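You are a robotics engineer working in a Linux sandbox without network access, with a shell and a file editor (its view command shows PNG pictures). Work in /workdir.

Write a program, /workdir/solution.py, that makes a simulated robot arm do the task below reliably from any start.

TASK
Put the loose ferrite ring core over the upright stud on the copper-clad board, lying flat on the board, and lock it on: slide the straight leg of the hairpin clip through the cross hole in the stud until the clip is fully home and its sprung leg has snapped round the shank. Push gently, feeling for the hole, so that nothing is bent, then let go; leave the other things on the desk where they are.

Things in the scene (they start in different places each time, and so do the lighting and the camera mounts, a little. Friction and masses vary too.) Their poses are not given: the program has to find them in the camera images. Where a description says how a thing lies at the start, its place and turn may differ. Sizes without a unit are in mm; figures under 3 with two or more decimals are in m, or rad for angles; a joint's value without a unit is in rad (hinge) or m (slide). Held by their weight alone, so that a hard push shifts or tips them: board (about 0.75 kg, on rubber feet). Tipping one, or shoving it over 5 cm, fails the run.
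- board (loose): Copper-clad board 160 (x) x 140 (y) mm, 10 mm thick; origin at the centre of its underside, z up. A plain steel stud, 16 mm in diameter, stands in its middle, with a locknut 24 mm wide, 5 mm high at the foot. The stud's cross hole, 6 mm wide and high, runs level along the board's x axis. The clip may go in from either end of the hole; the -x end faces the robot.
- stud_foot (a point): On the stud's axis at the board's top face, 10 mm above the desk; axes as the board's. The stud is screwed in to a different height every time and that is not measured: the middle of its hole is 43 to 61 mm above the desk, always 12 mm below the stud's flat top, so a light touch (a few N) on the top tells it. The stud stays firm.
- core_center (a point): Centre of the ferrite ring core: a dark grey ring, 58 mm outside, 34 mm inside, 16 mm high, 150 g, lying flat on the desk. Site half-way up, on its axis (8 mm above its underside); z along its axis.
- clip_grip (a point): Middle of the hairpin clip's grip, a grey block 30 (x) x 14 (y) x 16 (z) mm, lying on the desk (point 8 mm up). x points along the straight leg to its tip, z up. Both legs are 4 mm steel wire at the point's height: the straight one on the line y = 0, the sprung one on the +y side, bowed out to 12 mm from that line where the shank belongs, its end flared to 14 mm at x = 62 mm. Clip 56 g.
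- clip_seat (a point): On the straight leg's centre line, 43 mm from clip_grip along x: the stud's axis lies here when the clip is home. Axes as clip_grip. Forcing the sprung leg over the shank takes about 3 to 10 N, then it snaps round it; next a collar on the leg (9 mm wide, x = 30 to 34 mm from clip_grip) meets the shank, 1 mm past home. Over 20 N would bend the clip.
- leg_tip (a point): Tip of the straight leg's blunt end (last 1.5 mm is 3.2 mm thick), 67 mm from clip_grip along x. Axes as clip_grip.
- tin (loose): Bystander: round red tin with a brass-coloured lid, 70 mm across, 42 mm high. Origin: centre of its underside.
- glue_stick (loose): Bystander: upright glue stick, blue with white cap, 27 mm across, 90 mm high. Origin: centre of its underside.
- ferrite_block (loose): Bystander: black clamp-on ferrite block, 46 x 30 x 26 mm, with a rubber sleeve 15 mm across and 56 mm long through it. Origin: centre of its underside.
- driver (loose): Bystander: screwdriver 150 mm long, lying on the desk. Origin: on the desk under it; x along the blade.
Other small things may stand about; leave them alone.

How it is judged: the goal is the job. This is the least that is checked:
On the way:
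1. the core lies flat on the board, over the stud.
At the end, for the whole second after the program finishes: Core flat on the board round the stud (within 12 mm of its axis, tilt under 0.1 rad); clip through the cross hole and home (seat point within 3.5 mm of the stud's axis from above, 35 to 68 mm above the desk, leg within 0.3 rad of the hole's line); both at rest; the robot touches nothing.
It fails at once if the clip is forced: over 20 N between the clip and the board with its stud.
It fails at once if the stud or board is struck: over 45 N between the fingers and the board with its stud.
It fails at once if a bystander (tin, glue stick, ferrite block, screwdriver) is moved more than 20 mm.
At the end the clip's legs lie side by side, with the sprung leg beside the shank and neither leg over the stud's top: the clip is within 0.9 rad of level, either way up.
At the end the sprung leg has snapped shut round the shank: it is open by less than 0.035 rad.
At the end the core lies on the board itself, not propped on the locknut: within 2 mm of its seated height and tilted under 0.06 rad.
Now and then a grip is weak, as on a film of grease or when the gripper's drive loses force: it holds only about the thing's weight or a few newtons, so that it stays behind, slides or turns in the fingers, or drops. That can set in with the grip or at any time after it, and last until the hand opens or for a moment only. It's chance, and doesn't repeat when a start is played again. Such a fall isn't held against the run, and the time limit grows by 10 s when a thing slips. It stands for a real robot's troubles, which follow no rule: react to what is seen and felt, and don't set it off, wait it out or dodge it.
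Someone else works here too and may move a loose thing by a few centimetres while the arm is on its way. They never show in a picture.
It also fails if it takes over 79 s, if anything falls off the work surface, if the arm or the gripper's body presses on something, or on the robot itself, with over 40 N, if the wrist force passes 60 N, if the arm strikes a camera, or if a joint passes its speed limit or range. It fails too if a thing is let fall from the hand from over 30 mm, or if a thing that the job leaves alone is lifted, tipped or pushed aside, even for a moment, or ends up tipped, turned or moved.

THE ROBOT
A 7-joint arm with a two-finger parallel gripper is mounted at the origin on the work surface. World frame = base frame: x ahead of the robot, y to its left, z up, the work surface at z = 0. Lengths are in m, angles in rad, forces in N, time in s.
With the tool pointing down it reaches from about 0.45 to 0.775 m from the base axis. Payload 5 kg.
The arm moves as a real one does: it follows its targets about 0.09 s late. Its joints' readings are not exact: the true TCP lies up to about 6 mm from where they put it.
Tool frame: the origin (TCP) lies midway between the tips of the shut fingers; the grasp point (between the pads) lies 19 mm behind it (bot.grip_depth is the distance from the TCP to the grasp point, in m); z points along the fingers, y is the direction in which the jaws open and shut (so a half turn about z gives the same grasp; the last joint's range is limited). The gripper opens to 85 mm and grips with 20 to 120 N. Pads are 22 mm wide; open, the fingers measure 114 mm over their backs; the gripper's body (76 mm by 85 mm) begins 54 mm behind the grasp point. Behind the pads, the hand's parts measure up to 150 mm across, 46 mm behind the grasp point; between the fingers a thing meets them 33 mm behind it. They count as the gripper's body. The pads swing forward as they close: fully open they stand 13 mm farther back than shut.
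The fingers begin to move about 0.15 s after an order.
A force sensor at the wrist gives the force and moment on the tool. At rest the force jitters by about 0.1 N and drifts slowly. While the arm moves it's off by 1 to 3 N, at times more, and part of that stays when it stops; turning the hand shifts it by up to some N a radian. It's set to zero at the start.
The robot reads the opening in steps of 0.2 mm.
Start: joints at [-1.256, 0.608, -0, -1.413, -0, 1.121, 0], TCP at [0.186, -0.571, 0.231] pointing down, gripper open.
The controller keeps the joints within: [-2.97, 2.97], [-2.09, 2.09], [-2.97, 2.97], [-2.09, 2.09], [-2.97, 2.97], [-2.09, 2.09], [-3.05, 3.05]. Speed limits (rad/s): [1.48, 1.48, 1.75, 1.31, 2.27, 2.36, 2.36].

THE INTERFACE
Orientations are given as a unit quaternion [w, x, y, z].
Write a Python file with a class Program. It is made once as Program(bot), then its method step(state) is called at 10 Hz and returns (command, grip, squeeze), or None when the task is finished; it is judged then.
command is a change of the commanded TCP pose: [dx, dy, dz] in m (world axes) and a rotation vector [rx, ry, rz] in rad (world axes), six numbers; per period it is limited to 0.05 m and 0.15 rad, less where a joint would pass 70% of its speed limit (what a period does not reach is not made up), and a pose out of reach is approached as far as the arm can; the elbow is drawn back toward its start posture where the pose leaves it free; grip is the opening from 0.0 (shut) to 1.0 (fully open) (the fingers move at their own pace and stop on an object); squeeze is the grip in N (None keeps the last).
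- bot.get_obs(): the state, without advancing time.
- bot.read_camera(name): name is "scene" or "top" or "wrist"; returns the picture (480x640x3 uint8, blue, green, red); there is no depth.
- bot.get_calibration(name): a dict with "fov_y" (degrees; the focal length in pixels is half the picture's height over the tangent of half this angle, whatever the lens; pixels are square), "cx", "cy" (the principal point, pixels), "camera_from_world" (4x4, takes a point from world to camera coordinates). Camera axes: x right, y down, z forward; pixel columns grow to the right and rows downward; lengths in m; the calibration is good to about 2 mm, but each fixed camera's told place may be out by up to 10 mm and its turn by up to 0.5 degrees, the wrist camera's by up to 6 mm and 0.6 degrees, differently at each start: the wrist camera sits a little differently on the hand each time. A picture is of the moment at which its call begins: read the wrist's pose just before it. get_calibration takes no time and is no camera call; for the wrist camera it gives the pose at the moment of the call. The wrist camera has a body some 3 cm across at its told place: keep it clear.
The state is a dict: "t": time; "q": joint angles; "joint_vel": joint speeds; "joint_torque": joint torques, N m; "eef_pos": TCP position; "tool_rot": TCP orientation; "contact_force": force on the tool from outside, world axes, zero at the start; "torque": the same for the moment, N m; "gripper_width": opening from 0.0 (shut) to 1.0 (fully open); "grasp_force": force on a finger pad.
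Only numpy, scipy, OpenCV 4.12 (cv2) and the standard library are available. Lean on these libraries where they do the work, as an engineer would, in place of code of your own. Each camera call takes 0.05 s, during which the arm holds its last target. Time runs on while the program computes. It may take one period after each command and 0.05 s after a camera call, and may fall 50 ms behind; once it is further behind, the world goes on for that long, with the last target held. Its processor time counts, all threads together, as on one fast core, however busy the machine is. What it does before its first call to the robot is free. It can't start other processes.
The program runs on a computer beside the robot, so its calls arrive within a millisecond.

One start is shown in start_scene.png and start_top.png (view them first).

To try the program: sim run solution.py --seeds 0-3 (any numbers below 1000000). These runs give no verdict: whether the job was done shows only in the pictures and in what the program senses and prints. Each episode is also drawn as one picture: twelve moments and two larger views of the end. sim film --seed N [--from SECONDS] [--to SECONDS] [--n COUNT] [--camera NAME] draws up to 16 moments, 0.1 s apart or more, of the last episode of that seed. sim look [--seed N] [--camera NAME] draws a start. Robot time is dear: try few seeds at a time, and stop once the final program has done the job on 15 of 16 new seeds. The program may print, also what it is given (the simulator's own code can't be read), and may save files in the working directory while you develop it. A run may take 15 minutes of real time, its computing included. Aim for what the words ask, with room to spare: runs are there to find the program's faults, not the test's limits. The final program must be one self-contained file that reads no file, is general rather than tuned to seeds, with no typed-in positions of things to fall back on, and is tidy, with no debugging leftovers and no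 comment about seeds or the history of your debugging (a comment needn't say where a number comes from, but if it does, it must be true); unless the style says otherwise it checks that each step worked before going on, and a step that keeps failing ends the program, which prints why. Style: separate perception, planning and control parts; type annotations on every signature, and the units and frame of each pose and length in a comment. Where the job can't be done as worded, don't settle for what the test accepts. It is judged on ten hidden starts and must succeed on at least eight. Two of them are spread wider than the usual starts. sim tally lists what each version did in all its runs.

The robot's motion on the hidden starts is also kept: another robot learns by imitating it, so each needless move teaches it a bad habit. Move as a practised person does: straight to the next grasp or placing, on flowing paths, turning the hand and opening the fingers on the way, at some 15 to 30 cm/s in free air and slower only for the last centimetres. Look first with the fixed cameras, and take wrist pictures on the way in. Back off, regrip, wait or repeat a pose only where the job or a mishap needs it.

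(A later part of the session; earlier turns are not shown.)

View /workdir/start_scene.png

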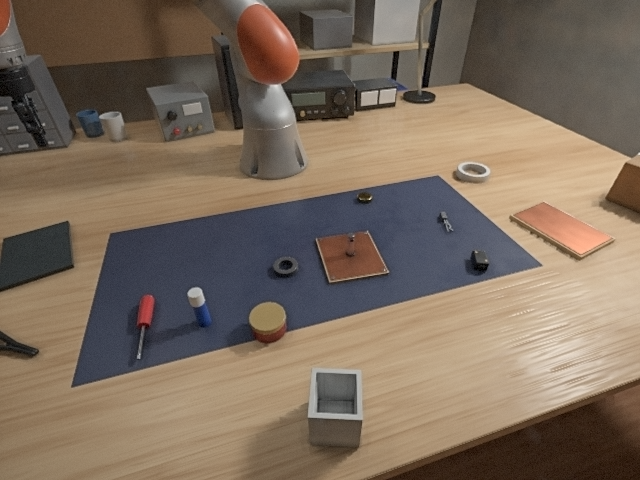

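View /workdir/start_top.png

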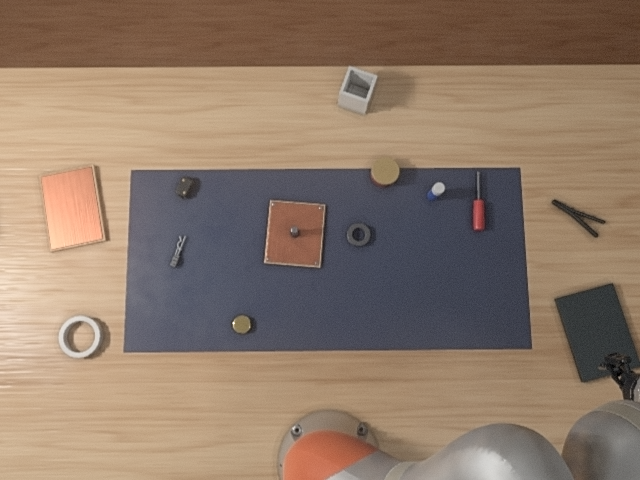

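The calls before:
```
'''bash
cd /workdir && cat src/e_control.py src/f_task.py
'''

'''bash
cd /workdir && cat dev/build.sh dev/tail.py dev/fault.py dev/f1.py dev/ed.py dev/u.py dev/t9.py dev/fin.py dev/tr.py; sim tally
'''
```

```text
# ======================================================================================
# Control
# ======================================================================================

Command = tuple[Array, float, float]          # change of the TCP's pose (m, rad, world axes), grip, squeeze (N)
Steps = Generator[Command, None, Any]


class Mishap(Exception):
    """A step did not work; it may be tried again."""


class Arm:
    """Turns wanted TCP poses (m, world frame) into one command per period, and watches the grip."""

    def __init__(self, state: dict[str, Any]) -> None:
        self.state = state
        self.target = tool_pose(state)
        self.last_change = np.zeros(6)     # m and rad, world axes
        self.recent_forces = deque([self.force], maxlen=7)
        self.opening = FULL_OPENING        # m, as ordered
        self.squeeze = CORE.squeeze        # N
        self.holding: Optional[Part] = None

    @property
    def pose(self) -> Array:
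        """The TCP's measured pose."""
        return tool_pose(self.state)

    @property
    def force(self) -> Array:
        """Force on the tool (N, world axes)."""
        return np.asarray(self.state["contact_force"], float)

    @property
    def free_force(self) -> Array:
        """What the sensor has mostly read of late (N, world axes): its offset and the load's weight."""
        return np.median(self.recent_forces, axis=0)

    @property
    def width(self) -> float:
        """The measured opening (m)."""
        return float(self.state["gripper_width"]) * FULL_OPENING

    @property
    def rising(self) -> float:
        """How fast (m/s) the hand is being moved up."""
        return max(0.0, float(self.last_change[2]) / PERIOD)

    def send(self, pose: Array) -> Steps:
        """Command a pose for one period."""
        change = change_between(self.target, pose)
        self.target, self.last_change = pose, change
        self.recent_forces.append(self.force)
        yield change, self.opening / FULL_OPENING, self.squeeze
        # The arm trails by most of a step; any more is motion the controller has cut short.
        shortfall = change_between(self.target, self.pose) + 0.75 * change
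        for part, slack in ((slice(0, 3), 4 * MM), (slice(3, 6), 0.03)):
            if np.linalg.norm(shortfall[part]) > slack + 0.5 * np.linalg.norm(change[part]):
                self.target = nudged(self.target, shortfall)
                break
        if self.holding and self.width < self.holding.width - 5 * MM:
            part, self.holding = self.holding, None
            raise Mishap(f"the {part.name} slipped out of the fingers")

    def stay(self) -> Steps:
        """Hold still for one period."""
        yield from self.send(self.target)

    def slide(self, goal: Array, speed: float) -> Steps:
        """A short, smooth, straight move to a pose at a mean `speed` (m/s)."""
        start, change = self.target, change_between(self.target, goal)
        count = int(np.ceil(max(np.linalg.norm(change[:3]) / speed, np.linalg.norm(change[3:]) / 0.6, 1e-3) / PERIOD))
        for share in (1 - np.cos(np.linspace(0, np.pi, count + 1)[1:])) / 2:
            yield from self.send(nudged(start, share * change))

    def lift(self, height: float) -> Steps:
        """Move straight up past a height (m, world frame), and leave the hand rising."""
        while self.target[2, 3] < height:
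            speed = min(self.rising + 0.06, 0.2)
            yield from self.send(shifted(self.target, UP * speed * PERIOD))

    def halt(self) -> Steps:
        """Brake from whatever motion is going on."""
        while np.linalg.norm(self.last_change[:3]) > 8 * MM:
            yield from self.send(nudged(self.target, 0.45 * self.last_change))
        self.last_change = np.zeros(6)

    def ease_off(self) -> Steps:
        """Stop pressing: take the place the hand has reached as its target."""
        yield from self.send(shifted(self.target, self.pose[:3, 3] - self.target[:3, 3]))
        self.last_change = np.zeros(6)

    def feel(self, direction: Array, distance: float, speed: float, threshold: float) -> Steps:
        """Creep along a direction (world axes) for up to `distance` (m) at `speed` (m/s).

        Gives the resisting force (N) as soon as it passes `threshold`, or None if it never does.
        """
        for steps_left in range(int(np.ceil(distance / (speed * PERIOD))), -1, -1):
            resistance = float((self.free_force - self.force) @ direction)
            if resistance > threshold:
                return resistance
            if steps_left:
                yield from self.send(shifted(self.target, direction * speed * PERIOD))
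        return None

    def grip(self, part: Part) -> Steps:
        """Close the fingers on a part, and check that it is between them."""
        self.opening, self.squeeze = 0.0, part.squeeze
        for _ in range(15):
            before = self.width
            yield from self.stay()
            if before - self.width < 3 * MM and self.width < part.opening - 8 * MM:
                break
        if abs(self.width - part.width) > 3.5 * MM:
            raise Mishap(f"the fingers closed to {self.width / MM:.0f} mm, not on the {part.name}")
        self.holding = part

    def release(self, part: Part) -> Steps:
        """Open the fingers until they are clear of a part."""
        self.holding, self.opening = None, part.opening
        yield from self.open_to(part.width + 3 * MM)

    def open_to(self, width: float) -> Steps:
        """Wait, for a second at most, until the opening fingers have passed a width (m)."""
        for _ in range(10):
            if self.width > width:
                return
            yield from self.stay()


# ======================================================================================
# The task
# ======================================================================================

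ATTEMPTS = 5
BUMP_FORCE = 14.0          # N: in free air this means a collision
PUSH_LIMIT = 13.0          # N: well short of what bends the clip
HOLD_DOWN = 5.0            # N: on the hole's floor while the sprung leg is forced over the shank
SNAPPED = HOME - 4 * MM    # m: with the tip this far past the axis the sprung leg has closed behind the shank
LEG_STIFFNESS = 4000.0     # N/m: give of the held leg at its tip
ABOVE_STUD = STUD_TOP_RANGE[1] + 5 * MM   # m: fingertips at this height clear any stud

# A look takes a wrist view and the TCP's pose (m, world frame), and gives a corrected goal if it saw one.
Look = Callable[[View, Array], Optional[Array]]


class GiveUp(Exception):
    """The job cannot be finished."""


class Job:
    """The steps of the task, each checked before the next. Poses and points are in m, world frame."""

    def __init__(self, bot: Any) -> None:
        self.cameras = Cameras(bot)
        self.arm = Arm(bot.get_obs())
        self.board = np.eye(4)
        self.stud_heights: list[float] = []       # z of the stud's top, as seen in each slanted view
        self.stud_top = np.zeros(3)
        self.clutter = np.zeros((0, 2))
        self.lying: dict[str, Array] = {}         # where each part was last seen lying
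        self.free_spot: dict[str, Array] = {}     # TCP pose at which each part was first picked up
        self.held = np.eye(4)                     # the held part's pose, tool frame
        self.gripped = np.eye(4)                  # the same, when the fingers closed
        self.clip_roll = 0.0                      # rad: 0 if the clip is the right way up, else pi
        self.threaded = False                     # whether the clip was found hanging in the hole

    def run(self) -> Steps:
        """The whole job."""
        self.survey()
        yield from self.persist(CORE, self.seat_core)
        yield from self.persist(CLIP, self.lock_clip)
        print("Done: the core is seated and the clip is home.")

    def persist(self, part: Part, step: Callable[[], Steps]) -> Steps:
        """Do a step, and after each mishap find the part afresh and try again."""
        for attempt in range(1, ATTEMPTS + 1):
            try:
                yield from step()
                return
            except Mishap as mishap:
                print(f"{self.arm.state['t']:.1f} s: {mishap}")
                if attempt == ATTEMPTS:
                    raise GiveUp(f"{ATTEMPTS} tries with the {part.name} failed, the last because {mishap}")
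            yield from self.recover(part)

    # ---- looking ----

    def survey(self) -> None:
        """Find everything with the top camera, and the wrist camera's true place."""
        for _ in range(3):
            survey = Survey(self.cameras.take("top"))
            found = {"board": survey.board(), CORE.name: survey.core(), CLIP.name: survey.clip()}
            missing = [name for name, pose in found.items() if pose is None]
            if not missing:
                break
        else:
            raise GiveUp(f"the top camera does not show the {' or the '.join(missing)}")
        self.board, self.lying, self.clutter = found.pop("board"), found, survey.clutter()
        if not any(self.cameras.calibrate_wrist() for _ in range(3)):
            print("The wrist camera does not show the pads; going by its told place.")

    def see_board(self, view: View) -> bool:
        """Update the board and its stud from a wrist view; says whether they were seen."""
        board = locate_board(view, self.board) if view.share_seen(board_outline, self.board) > 0.4 else None
        if board is None:
            return False
        height = measure_stud(view, board)
        if height is not None:
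            self.stud_heights.append(board[2, 3] + height)
        top = np.median(self.stud_heights or [board[2, 3] + STUD_TOP_RANGE[1]])
        self.board, self.stud_top = board, np.append(board[:2, 3], top)
        return True

    def see_held(self, view: View, tool: Array, part: Part) -> View:
        """Check that the held part has not slipped; gives the view less what the part hides."""
        held = locate_in_hand(view.within(tool), part.outline, self.held)
        if held is None and part is CLIP:
            self.held = turned(self.gripped, -np.pi / 2, JAW_AXIS)   # out of sight, so it may hang straight down
            raise Mishap("the clip is no longer where it was in the fingers")
        if held is not None:
            slip = change_between(self.gripped, held)
            if np.linalg.norm(slip[:3]) > part.slide_limit or abs(slip[4]) > part.turn_limit:
                self.held = held
                raise Mishap(f"the {part.name} has slid or turned in the fingers")
            if part is CORE and (np.linalg.norm(slip[:3]) > 2.5 * MM or abs(slip[4]) > 0.08):
                self.held = held
        if part is CLIP:
            self.see_leg(view, tool)
        return view.without([view.edges(part.outline, tool @ self.held)[0]])

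    def see_leg(self, view: View, tool: Array) -> bool:
        """Update where the held clip's straight leg points; says whether it was seen."""
        held = locate_held_leg(view.within(tool), self.held)
        self.held = self.held if held is None else held
        return held is not None

    def see_stud(self, view: View, radius: float = 5 * MM) -> bool:
        """Update the stud's place from above, within `radius` (m); says whether it was seen."""
        top = locate_stud(view, self.stud_top, radius)
        self.stud_top = self.stud_top if top is None else top
        return top is not None

    def see_core_on_board(self, view: View) -> Optional[Array]:
        """The core's pose if it is round the stud."""
        view = view.without([stud_solid(self.stud_top, self.stud_top[2] - self.board[2, 3] - BOARD_TOP)])
        return locate_core(view, shifted(self.board, UP * (BOARD_TOP + HALF_HEIGHT)), 14 * MM)

    def is_seated(self, core: Array) -> bool:
        """Whether a core at this pose lies round the locknut, and so flat on the board."""
        return bool(np.linalg.norm(core[:2, 3] - self.board[:2, 3]) < NUT_PLAY + 0.5 * MM)

    # ---- moving ----

    def travel(self, trip: Trip, look: Optional[Look] = None, gate: float = 0.0, sought: str = "") -> Steps:
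        """Follow a trip, looking on the way; its last `gate` (m) is entered only on a fresh sighting.

        Contact in the last few millimetres ends the trip early; anywhere else it is a mishap.
        """
        arm, cleared, misses, since_look = self.arm, look is None, 0, np.inf
        while not trip.done:
            last_call = not cleared and trip.remaining < gate + 0.035
            near = gate + 0.06 < trip.remaining < gate + 0.17
            if last_call or (not cleared and (near and since_look >= 3 or arm.holding and since_look >= 6)):
                goal, since_look = look(*self.cameras.wrist()), 0
                if goal is not None:
                    trip.aim(goal)
                cleared = last_call and goal is not None
                misses += last_call and goal is None
                if misses > 2:
                    raise Mishap(f"the {sought} is not where it was")
            since_look += 1
            astray = trip.unsettled > 4 * MM and trip.remaining < gate + 2 * trip.unsettled
            yield from arm.send(trip.advance(wait=astray or (last_call and not cleared)))
            if np.linalg.norm(arm.force) > BUMP_FORCE:
                yield from arm.ease_off()
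                if trip.remaining < 3 * MM:
                    return
                raise Mishap("the hand bumped into something")

    def pick(self, part: Part) -> Steps:
        """Go to a lying part and grip it."""
        arm, yaw = self.arm, None
        if part is CORE:
            place = self.lying[part.name][:3, 3]
            local = transform(np.linalg.inv(self.board), np.pad(self.clutter, ((0, 0), (0, 1))))[:, :2]
            off_board = (np.abs(local) > np.add(BOARD_HALF, 15 * MM)).any(axis=1)
            obstacles = np.vstack([self.clutter[off_board], self.board[:2, 3]])
            yaw = clear_yaw(place, bearing(place) + wrap(yaw_of(self.board) - bearing(place)) / 2, obstacles)

        def goal() -> Array:
            pose = self.lying[part.name]
            return grasp_pose(part, pose, yaw_of(pose) if yaw is None else yaw)

        def look(view: View, tool: Array) -> Optional[Array]:
            if self.threaded:
                pose = locate_threaded_clip(view, self.stud_top, self.board, self.clip_roll)
            else:
                pose = part.locate(view, self.lying[part.name])
            if pose is None:
                return None
            self.lying[part.name] = pose
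            return goal()

        arm.opening = part.opening
        yield from self.travel(Trip(arm.target, arm.rising, goal(), drop=0.05), look, 0.035, part.name)
        yield from arm.grip(part)
        self.free_spot.setdefault(part.name, arm.target)
        lying = self.lying[part.name]
        if part is CLIP:
            self.clip_roll = 0.0 if lying[2, 2] > 0 else np.pi
        along, _, depth = transform(np.linalg.inv(arm.target), lying[:3, 3])
        self.held = self.gripped = make_pose((along, 0.0, depth), 0.0, np.pi + (self.clip_roll if part is CLIP else 0.0))

    # ---- the core ----

    def seat_core(self) -> Steps:
        """Fetch the core, lower it over the stud and let go."""
        arm = self.arm
        if self.is_seated(self.lying[CORE.name]):
            return
        yield from self.pick(CORE)
        yield from arm.lift(arm.target[2, 3] + 0.025)
        desk = self.lying[CORE.name][2, 3] - HALF_HEIGHT   # if it lay on the desk, the surest measure of the level

        def goal() -> Array:
            level = self.board[2, 3] if abs(desk - self.board[2, 3]) > 6 * MM else desk
            hover = BOARD_TOP + HALF_HEIGHT + 4.5 * MM + CORE_RADIUS * np.sin(tilt_of(self.held))
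            return holding_pose(self.held, (0, 0, 0), np.append(self.board[:2, 3], level + hover), yaw_of(self.board))

        def look(view: View, tool: Array) -> Optional[Array]:
            return goal() if self.see_board(self.see_held(view, tool, CORE)) else None

        trip = Trip(arm.target, arm.rising, goal(), drop=0.075, drop_speed=0.12)
        yield from self.travel(trip, look, 0.068, "board")
        yield from arm.feel(-UP, 6.5 * MM, 0.005, 2.5)
        yield from arm.ease_off()
        yield from arm.release(CORE)
        yield from arm.lift(ABOVE_STUD - pad_setback(CORE.opening) + 5 * MM)
        view, _ = self.cameras.wrist()
        self.see_board(view)
        core = self.see_core_on_board(view)
        if core is None or not self.is_seated(core):
            raise Mishap("the core does not lie flat round the stud")

    # ---- the clip ----

    def tip_at(self, ahead: float, above: float, aside: float = 0.0) -> Array:
        """TCP pose with the leg along the hole and its tip at these offsets (m, board axes) from the stud's top."""
        place = self.stud_top + self.board[:3, :3] @ (ahead, aside, above)
        return holding_pose(self.held, (TIP_X, 0, 0), place, yaw_of(self.board))

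    def depth(self, clip: Array) -> float:
        """How far (m) the tip of a clip at this pose is past the stud's axis."""
        return float((transform(clip, (TIP_X, 0, 0)) - self.stud_top) @ self.board[:3, 0])

    def lock_clip(self) -> Steps:
        """Fetch the clip, thread it, push it home, let go and check it."""
        arm = self.arm
        if self.threaded and self.depth(self.lying[CLIP.name]) > SNAPPED:
            return
        yield from self.pick(CLIP)
        if self.threaded:
            yield from arm.slide(self.tip_at(self.depth(arm.target @ self.held), -HOLE_BELOW_TOP), 0.02)
        else:
            yield from arm.lift(arm.target[2, 3] + 0.025)
            yield from self.touch_stud()
            yield from self.find_hole()
        yield from self.push_home()
        yield from arm.release(CLIP)
        yield from arm.slide(shifted(arm.target, UP * 0.045), 0.11)
        view, _ = self.cameras.wrist()
        self.see_stud(view)
        clip = locate_threaded_clip(view, self.stud_top, self.board, self.clip_roll)
        if clip is None or self.depth(clip) < SNAPPED:
            raise Mishap("the clip is not seen to be home")

    def touch_stud(self) -> Steps:
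        """Carry the clip to the stud and rest the end of its leg on the top, which gives the hole's height."""
        arm, margin = self.arm, 6.5 * MM

        def look(view: View, tool: Array) -> Optional[Array]:
            view = self.see_held(view, tool, CLIP)
            return self.tip_at(TOUCH_AHEAD, WIRE_RADIUS + margin) if self.see_board(view) else None

        trip = Trip(arm.target, arm.rising, self.tip_at(TOUCH_AHEAD, WIRE_RADIUS + margin), drop=0.012, drop_speed=0.06)
        yield from self.travel(trip, look, 0.003, "board")
        lowest = self.board[2, 3] + STUD_TOP_RANGE[0] - 5 * MM
        force = None
        while force is None:
            force = yield from arm.feel(-UP, margin + 3 * MM, 0.007, 1.6)
            if force is None:
                self.see_held(*self.cameras.wrist(), CLIP)
                if transform(arm.pose @ self.held, (TIP_X, 0, 0))[2] < lowest:
                    raise Mishap("the leg did not meet the stud's top")
        self.stud_top[2] = transform(arm.pose @ self.held, (TIP_X, 0, 0))[2] - WIRE_RADIUS + force / LEG_STIFFNESS

    def find_hole(self) -> Steps:
        """Bring the tip down in front of the stud, and feel for the hole until the leg is in."""
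        arm, along, path = self.arm, self.board[:3, 0], hook_path()
        for index, (ahead, above) in enumerate(path):
            if index in (1, len(path) - 2):
                view, tool = self.cameras.wrist()
                self.see_stud(self.see_held(view, tool, CLIP))
            yield from arm.send(self.tip_at(ahead, above))
        mouth = path[-1][0]
        for above, aside in 1.3 * MM * np.array([(0, 0), (1, 0), (-1, 0), (0, 1), (0, -1), (2, 0), (-2, 0)]):
            if above or aside:
                yield from arm.slide(self.tip_at(mouth, above - HOLE_BELOW_TOP, aside), 0.02)
            if (yield from arm.feel(along, -mouth - 4.5 * MM, push_speed(mouth), 2.2)) is None:
                return
            yield from arm.slide(shifted(arm.target, -2.5 * MM * along), 0.02)
            view, tool = self.cameras.wrist()
            self.see_stud(self.see_held(view, tool, CLIP))
        raise Mishap("the leg did not find the hole")

    def push_home(self) -> Steps:
        """Push the threaded clip on until it is home.

        The leg yields sideways to the spring, and bears on the hole's floor so that the board does not slide.
        """
        arm, axes, start, free = self.arm, self.board[:3, :3], self.stud_top.copy(), self.arm.free_force
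        sprung_side = np.cos(self.clip_roll)                  # along the board's y axis
        play = MM * np.array([0.7 * sprung_side, -1.0])       # m, sideways and up: what the hole has to spare
        given, since_look, unseen = np.zeros(2), 0, 0
        while True:
            depth = self.depth(arm.target @ self.held)
            arrived = depth > HOME + 0.4 * MM
            if arrived or (depth > 2 * MM and since_look >= 4):
                view, tool = self.cameras.wrist()
                self.see_stud(view, 10 * MM)
                seen = self.see_leg(view.without([stud_solid(self.stud_top, HOLE_BELOW_TOP)]), tool)
                depth, since_look, unseen = self.depth(arm.target @ self.held), 0, 0 if seen else unseen + 1
                if arrived and seen and depth > HOME - 0.3 * MM:
                    return
            force = (arm.force - free) @ axes
            if depth > HOME - 0.5 * MM and -force[0] > 4.0:   # the collar is on the shank
                yield from arm.ease_off()
                return
            slid = self.gripped[0, 3] - self.held[0, 3] > (12 * MM if depth > SNAPPED else 5 * MM)
            shoved = np.linalg.norm(self.stud_top - start)
            if slid and depth > SNAPPED:
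                return
            if slid or unseen > 1 or np.linalg.norm(force) > PUSH_LIMIT or shoved > 0.015:
                yield from arm.slide(shifted(arm.target, axes @ (-2 * MM, *-given)), 0.02)
                yield from arm.slide(shifted(arm.target, -(depth + STUD_RADIUS + 3 * MM) * axes[:, 0]), 0.04)
                raise Mishap("the clip slides in the fingers" if slid or unseen else "the clip will not go in")
            press = 0.0 if depth > SNAPPED else HOLD_DOWN + (3.0 if shoved > 2.5 * MM else 0.0)
            excess = np.array([force[1] - np.clip(force[1], -1.0, 1.0), force[2] - press])
            give = np.clip(0.07 * MM * excess, -0.3 * MM, 0.3 * MM) + 0.4 * play
            give = np.clip(given + give, -3.5 * MM, 3.5 * MM) - given
            given, play, since_look = given + give, 0.6 * play, since_look + 1
            forward = np.clip(HOME + 0.5 * MM - depth, 0.0, push_speed(depth) * PERIOD)
            yield from arm.send(shifted(arm.target, axes @ (forward, *give)))

    # ---- after a mishap ----

    def recover(self, part: Part) -> Steps:
        """Lay the part down if it is still held, then find where it is."""
        arm = self.arm
        try:
            if not arm.holding:
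                arm.opening = part.opening
            yield from arm.halt()
            if arm.holding:
                yield from self.lay_down(part)
        except Mishap as mishap:
            print(f"{arm.state['t']:.1f} s: {mishap}")
            arm.holding, arm.opening = None, part.opening
            yield from arm.halt()
        yield from self.find_again(part)

    def lay_down(self, part: Part) -> Steps:
        """Take a part that sits badly in the fingers back to its free spot, and lay it flat there."""
        arm, spot = self.arm, self.free_spot[part.name]
        lowest = transform(self.held, part.outline(UP)[:, :3])[:, 2].max()
        hang = max(0.0, lowest - (HALF_HEIGHT + self.gripped[2, 3]))   # m below where its underside was
        drag = 0.6 * hang * spot[:3, 0] if part is CLIP else np.zeros(3)   # drawing back folds the legs flat
        over = shifted(spot, drag + UP * (hang + 6 * MM))
        if np.linalg.norm(arm.target[:2, 3] - spot[:2, 3]) > 0.03:
            yield from arm.lift(ABOVE_STUD + hang)
        yield from self.travel(Trip(arm.target, arm.rising, over, drop=0.02, crest=CRUISE_HEIGHT + hang))
        arm.squeeze = 20.0
        way = spot[:3, 3] + 2.5 * MM * UP - over[:3, 3]
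        yield from arm.feel(unit(way), float(np.linalg.norm(way)) - 2 * MM, 0.03, 9.0)
        yield from arm.ease_off()
        yield from arm.release(part)

    def find_again(self, part: Part) -> Steps:
        """Look for a part from over where the hand is, then from higher up, then with the top camera."""
        arm, place = self.arm, self.arm.target[:3, 3].copy()
        for height in (ABOVE_STUD + 10 * MM, 0.2):
            if height > 0.1:
                arm.opening = FULL_OPENING   # so that the fingers hide less
            if arm.target[2, 3] < height:
                yield from arm.slide(hand_down(np.append(place[:2], height), yaw_of(arm.target)), 0.15)
            yield from arm.stay()
            yield from arm.open_to(arm.opening - 4 * MM)
            view, _ = self.cameras.wrist()
            if self.see_fallen(view, part):
                return
        aside = transform(make_pose((0, 0, 0), -np.copysign(0.7, bearing(place))), arm.target[:3, 3])
        yield from self.travel(Trip(arm.target, 0.0, hand_down(aside, bearing(aside)), drop=0.0))
        survey = Survey(self.cameras.take("top"))
        pose, board = part.spot(survey), survey.board()
        if pose is None:
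            raise GiveUp(f"the {part.name} cannot be found")
        self.lying[part.name] = pose
        if board is not None and np.linalg.norm(board[:2, 3] - self.board[:2, 3]) > 0.03:
            self.stud_top, self.board = self.stud_top + board[:3, 3] - self.board[:3, 3], board

    def see_fallen(self, view: View, part: Part) -> bool:
        """Look for a part in a wrist view, on the stud or off it; says whether it was found."""
        pose, self.threaded = None, False
        if self.see_board(view):
            if part is CORE:
                pose = self.see_core_on_board(view)
            elif self.see_stud(view):
                pose = locate_threaded_clip(view, self.stud_top, self.board, self.clip_roll)
                self.threaded = pose is not None
        if pose is None:
            pose = part.locate(view, self.lying[part.name])
        if pose is None:
            rough = part.spot(Survey(view))
            pose = None if rough is None else locate_fallen(view, part.outline, rough)
        if pose is not None:
            self.lying[part.name] = pose
        return pose is not None


class Program:
    """Runs the job one period at a time."""

    def __init__(self, bot: Any) -> None:
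        self.job = Job(bot)
        self.steps = self.job.run()

    def step(self, state: dict[str, Any]) -> Optional[Command]:
        """The next command, or None when the job is finished or given up."""
        self.job.arm.state = state
        try:
            return next(self.steps, None)
        except GiveUp as reason:
            print(f"Stopped: {reason}.")
            return None
```

```text
cd /workdir; cat src/[a-f]_*.py > dev/full.py; grep -v DBG dev/full.py > solution.py
(cat dev/full.py; echo "VERBOSE=${V:-0}"; cat dev/tail.py "$@") > dev/logged.py


# ---- development wrapper: records everything ----
import pickle as _pk, time as _tm
np.set_printoptions(suppress=True, linewidth=200, precision=2)
def desc(P): return np.r_[P[:3,3]*1e3,np.degrees(Rotation.from_matrix(P[:3,:3]).as_euler('xyz'))].round(2)
class _Bot:
    def __init__(s,b):
        s.b=b; s.grip_depth=b.grip_depth
        s.id=int(abs(b.get_calibration('top')['camera_from_world'][0,3])*1e7)%100000
        s.f=open('/workdir/data/run_%05d.pkl'%s.id,'wb'); print('id',s.id)
    def log(s,*a): _pk.dump(a,s.f); s.f.flush()
    def get_obs(s): return s.b.get_obs()
    def get_calibration(s,n): return s.b.get_calibration(n)
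    def read_camera(s,n):
        o=s.b.get_obs();c=s.b.get_calibration(n);im=s.b.read_camera(n);s.log('pic',n,o,c,im);return im
_P=Program
class Program(_P):
    def __init__(s,b):
        s._b=_Bot(b); super().__init__(s._b)
    def step(s,st):
        t=_tm.process_time();r=super().step(st);j=s.job
        s._b.log('step',st,r,j.arm.target,getattr(j,'board',None),getattr(j,'held',None),_tm.process_time()-t)
        if r is None:
            for c in ('scene','wrist'): s._b.read_camera(c)
        return r

def _trace(name,show):
    f=globals()[name]
    def g(*a,**k):
        DBG.clear();r=f(*a,**k);print('   %.2f'%_J[0].arm.state['t'],name[7:] if name.startswith('locate') else name,None if r is None else show(r),DBG);return r
    globals()[name]=g
_J=[]
_i=Job.__init__
def _init(s,b): _i(s,b);_J[:]=[s]
Job.__init__=_init
if VERBOSE:
    for _n in('locate_core','locate_clip','locate_board','locate_in_hand','locate_held_leg','locate_threaded_clip','locate_fallen'): _trace(_n,desc)
    _trace('locate_stud',lambda p:p*1e3);_trace('measure_stud',lambda h:round(h*1e3,1))
    object.__setattr__(CORE,'locate',locate_core);object.__setattr__(CLIP,'locate',locate_clip)
_f=Arm.feel
def _feel(s,d,dist,v,th):
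    p=s.target[:3,3].copy();r=yield from _f(s,d,dist,v,th);print('  %.2f feel'%s.state['t'],d,'went %.1f of %.1f'%((s.pose[:3,3]-p)@d*1e3,dist*1e3),r and round(r,1));return r
Arm.feel=_feel
_ph=Job.push_home
def _push(s):
    t0=s.stud_top.copy();f0=s.arm.force;F=[]
    for c in _ph(s):
        yield c;F.append((s.arm.force-f0)@s.board[:3,:3])
    F=np.array(F);print('  %.2f push: F min'%s.arm.state['t'],F.min(0),'max',F.max(0),'stud moved',(s.stud_top-t0)@s.board[:3,:3]*1e3,'depth %.1f'%(s.depth(s.arm.pose@s.held)*1e3),'held',desc(s.held),'top %.1f'%(t0[2]*1e3),round(np.median(s.stud_heights)*1e3,1))
Job.push_home=_push
_lt=locate_threaded_clip
def locate_threaded_clip(v,top,b,r):
    DBG.clear();p=_lt(v,top,b,r);print('  threaded',None if p is None else 'depth %.1f'%(_J[0].depth(p)*1e3),DBG);return p
_sc=Job.see_core_on_board
def _scb(s,v):
    DBG.clear();p=_sc(s,v);print('  core on board',None if p is None else desc(np.linalg.inv(s.board)@p)[:3],DBG,'mount',desc(s.cameras.mount_error)[:3]);return p
Job.see_core_on_board=_scb
_step=Program.step
def _fstep(s,st):
    r=_step(s,st)
    if r is None: return r
    j=s.job;a=j.arm;F=s.__dict__.setdefault('F',[dict(zip(('kind','part','arg'),f),n=0) for f in FAULTS.get(s._b.id,[])]);c,g,q=r
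    if not F: return r
    f=F[0];part={'core':CORE,'clip':CLIP}[f['part']];d=np.linalg.norm(a.target[:2,3]-j.board[:2,3]);z=a.target[2,3]
    held=a.holding is part
    if f['kind']=='drop':
        if f['n'] or (held and f['arg'](d,z,j)):
            if not f['n']: print('  FAULT drop %.2f'%st['t'],round(d,3),round(z,3))
            f['n']+=1;g=(part.width+.006)/.085
            if f['n']>=3: F.pop(0)
    if f['kind']=='loose':
        if f['n'] or (held and f['arg'](d,z,j)):
            if not f['n']: print('  FAULT loose %.2f'%st['t'])
            f['n']+=1
            if g>0: F.pop(0)
            else: g=LOOSE/85;f['n']==5 and print('     g',st['grasp_force'])
    if f['kind']=='fakeslide' and held and f['arg'](d,z,j):
        print('  FAULT fake slide');j.gripped=shifted(j.gripped,(.007,0,0));F.pop(0)
    if f['kind']=='miss' and held and f['arg'](d,z,j):
        print('  FAULT wrong height');j.stud_top[2]+=MISS;F.pop(0)
    return c,g,q
Program.step=_fstep
LOOSE=13.93;MISS=.0022
FAULTS={23205:[('drop','core',lambda d,z,j:d<.02 and z<.115),('miss','clip',lambda d,z,j:z<j.stud_top[2]-.003 and d<.09)],
 2958:[('drop','clip',lambda d,z,j:d<.075 and z<j.stud_top[2]+.008)],
 44850:[('loose','clip',lambda d,z,j:z<j.stud_top[2]-.005 and d<.076)],
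 61609:[('drop','core',lambda d,z,j:z>.006),('loose','clip',lambda d,z,j:z>.03)]}
def sub(path,*pairs):
    s=open(path).read()
    for a,b in pairs:
        assert a in s,(path,a); s=s.replace(a,b)
    open(path,'w').write(s)
import pickle,glob,sys,time,types
exec(''.join(open(f).read() for f in sorted(glob.glob('/workdir/src/[a-c]*.py'))))
def draw(view,outline,pose,k=4,pad=20,im=None):
    p=view.project(view.edges(outline,pose)[0]); lo=np.maximum(p.min(0)-pad,0).astype(int); hi=np.minimum(p.max(0)+pad,[640,480]).astype(int)
    if (hi-lo).min()<5: return np.zeros((10,10,3),'u1')
    im=cv2.resize(view.picture[lo[1]:hi[1],lo[0]:hi[0]],None,fx=k,fy=k,interpolation=cv2.INTER_CUBIC)
    for q,s in zip(p,view.sees(view.edges(outline,pose)[0])): cv2.circle(im,tuple(np.rint(((q-lo+.5)*k-.5)).astype(int).tolist()),1,(0,255,0) if s else (0,0,255),-1)
    return im
def sheet(ims,cols,path='pics/a.png'):
    h=max(i.shape[0] for i in ims);w=max(i.shape[1] for i in ims);rows=-(-len(ims)//cols)
    S=np.zeros((rows*h,cols*w,3),'u1')
    for n,i in enumerate(ims): S[n//cols*h:n//cols*h+i.shape[0],n%cols*w:n%cols*w+i.shape[1]]=i
    cv2.imwrite(path,S)
np.set_printoptions(suppress=True,linewidth=200,precision=2)
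def desc(P): return np.r_[P[:3,3]*1e3,np.degrees(Rotation.from_matrix(P[:3,:3]).as_euler('xyz'))].round(2)
def load(i):
    out=[];f=open('/workdir/data/run_%05d.pkl'%int(i),'rb')
    try:
        while 1: out.append(pickle.load(f))
    except Exception: pass
    return [o[1:] for o in out if o[0]=='step'],[o[1:] for o in out if o[0]=='pic']
class Replay:
    def __init__(s,P): s.P=P;s.i=0
    def get_obs(s): return s.P[s.i][1]
    def get_calibration(s,n): return s.P[s.i][2]
    def read_camera(s,n): return s.P[s.i][3]
def views(i):
    S,P=load(i);P=[p for p in P if p[0]=='wrist'];b=Replay(P);c=Cameras(b);assert c.calibrate_wrist();out=[]
    for b.i in range(1,len(P)): out.append((P[b.i][1],*c.wrist()))
    return S,out
exec(open('dev/u.py').read())
R3=(0,np.pi,np.pi/2)
for i,ts in((91609,(14,34)),(94850,(19,45)),(92958,(14.9,17))):
  S,V=views(i)
  for o,v,tool in V:
    if ts[0]<o['t']<ts[1] and o['gripper_width']>.2:
        DBG.clear();r=Survey(v).clip(R3);t=time.process_time()
        p=None if r is None else locate_fallen(v,clip_outline,r,R3);t=time.process_time()-t
        if p is not None: locate_clip(v,p); locate_clip(v,make_pose(p[:3,3],yaw_of(p),0 if abs(p[2,2])<.5 else np.pi/2))
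        print(i,'%.1f z%.2f'%(o['t'],tool[2,3]),r is not None and desc(r)[[0,1,3,5]].round(),p is not None and desc(p).round(),DBG,round(t,2))
exec(open('dev/u.py').read())
ims=[]
for i in sys.argv[1:]:
    S,P=load(i);n,o,c,im=P[-1];x=cv2.resize(im[110:340,250:430],None,fx=2.6,fy=2.6,interpolation=cv2.INTER_CUBIC);cv2.putText(x,i,(5,20),0,.7,(0,255,0),2);ims.append(x)
sheet(ims,4)
exec(open('dev/u.py').read())
S,P=load(sys.argv[1]);a,b=float(sys.argv[2]),float(sys.argv[3]);k=int(sys.argv[4]) if len(sys.argv)>4 else 1
for st,r,tg,B,H,dt in S[::k]:
    if a<=st['t']<=b:
        R_=B[:3,:3];print('%.2f'%st['t'],'pos',(st['eef_pos']-B[:3,3]*[1,1,0])@R_*1e3,'d',None if r is None else r[0][:3]@R_*1e3,'F',st['contact_force']@R_,'T',st['torque']@R_,'w %.1f g %.0f dt %.2f'%(st['gripper_width']*85,st['grasp_force'],dt))
version 1, dev/grab.py: 12 runs, on seeds 0-11; peak wrist force 0 N, highest fall 0 mm, largest shift of a thing to be left alone 0 mm
version 2, dev/grab.py: 16 runs, on seeds 0-15; peak wrist force 0 N, highest fall 0 mm, largest shift of a thing to be left alone 0 mm
version 3, dev/survey.py: 3 runs, on seeds 0-1,5; peak wrist force 4 N, highest fall 0 mm, largest shift of a thing to be left alone 0 mm
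version 4, dev/logged.py: 2 runs, on seeds 0-1; peak wrist force 44 N, highest fall 4 mm, largest shift of a thing to be left alone 0 mm
version 5, dev/logged.py: 3 runs, on seeds 0,2-3; peak wrist force 25 N, highest fall 10 mm, largest shift of a thing to be left alone 0 mm
version 6, dev/logged.py: 4 runs, on seeds 3-6; peak wrist force 14 N, highest fall 3 mm, largest shift of a thing to be left alone 0 mm
version 7, dev/logged.py: 4 runs, on seeds 3-6; peak wrist force 26 N, highest fall 84 mm, largest shift of a thing to be left alone 0 mm
version 8, dev/logged.py: 4 runs, on seeds 3-6; peak wrist force 64 N, highest fall 59 mm, largest shift of a thing to be left alone 1 mm
The program as it stands hasn't run.
```

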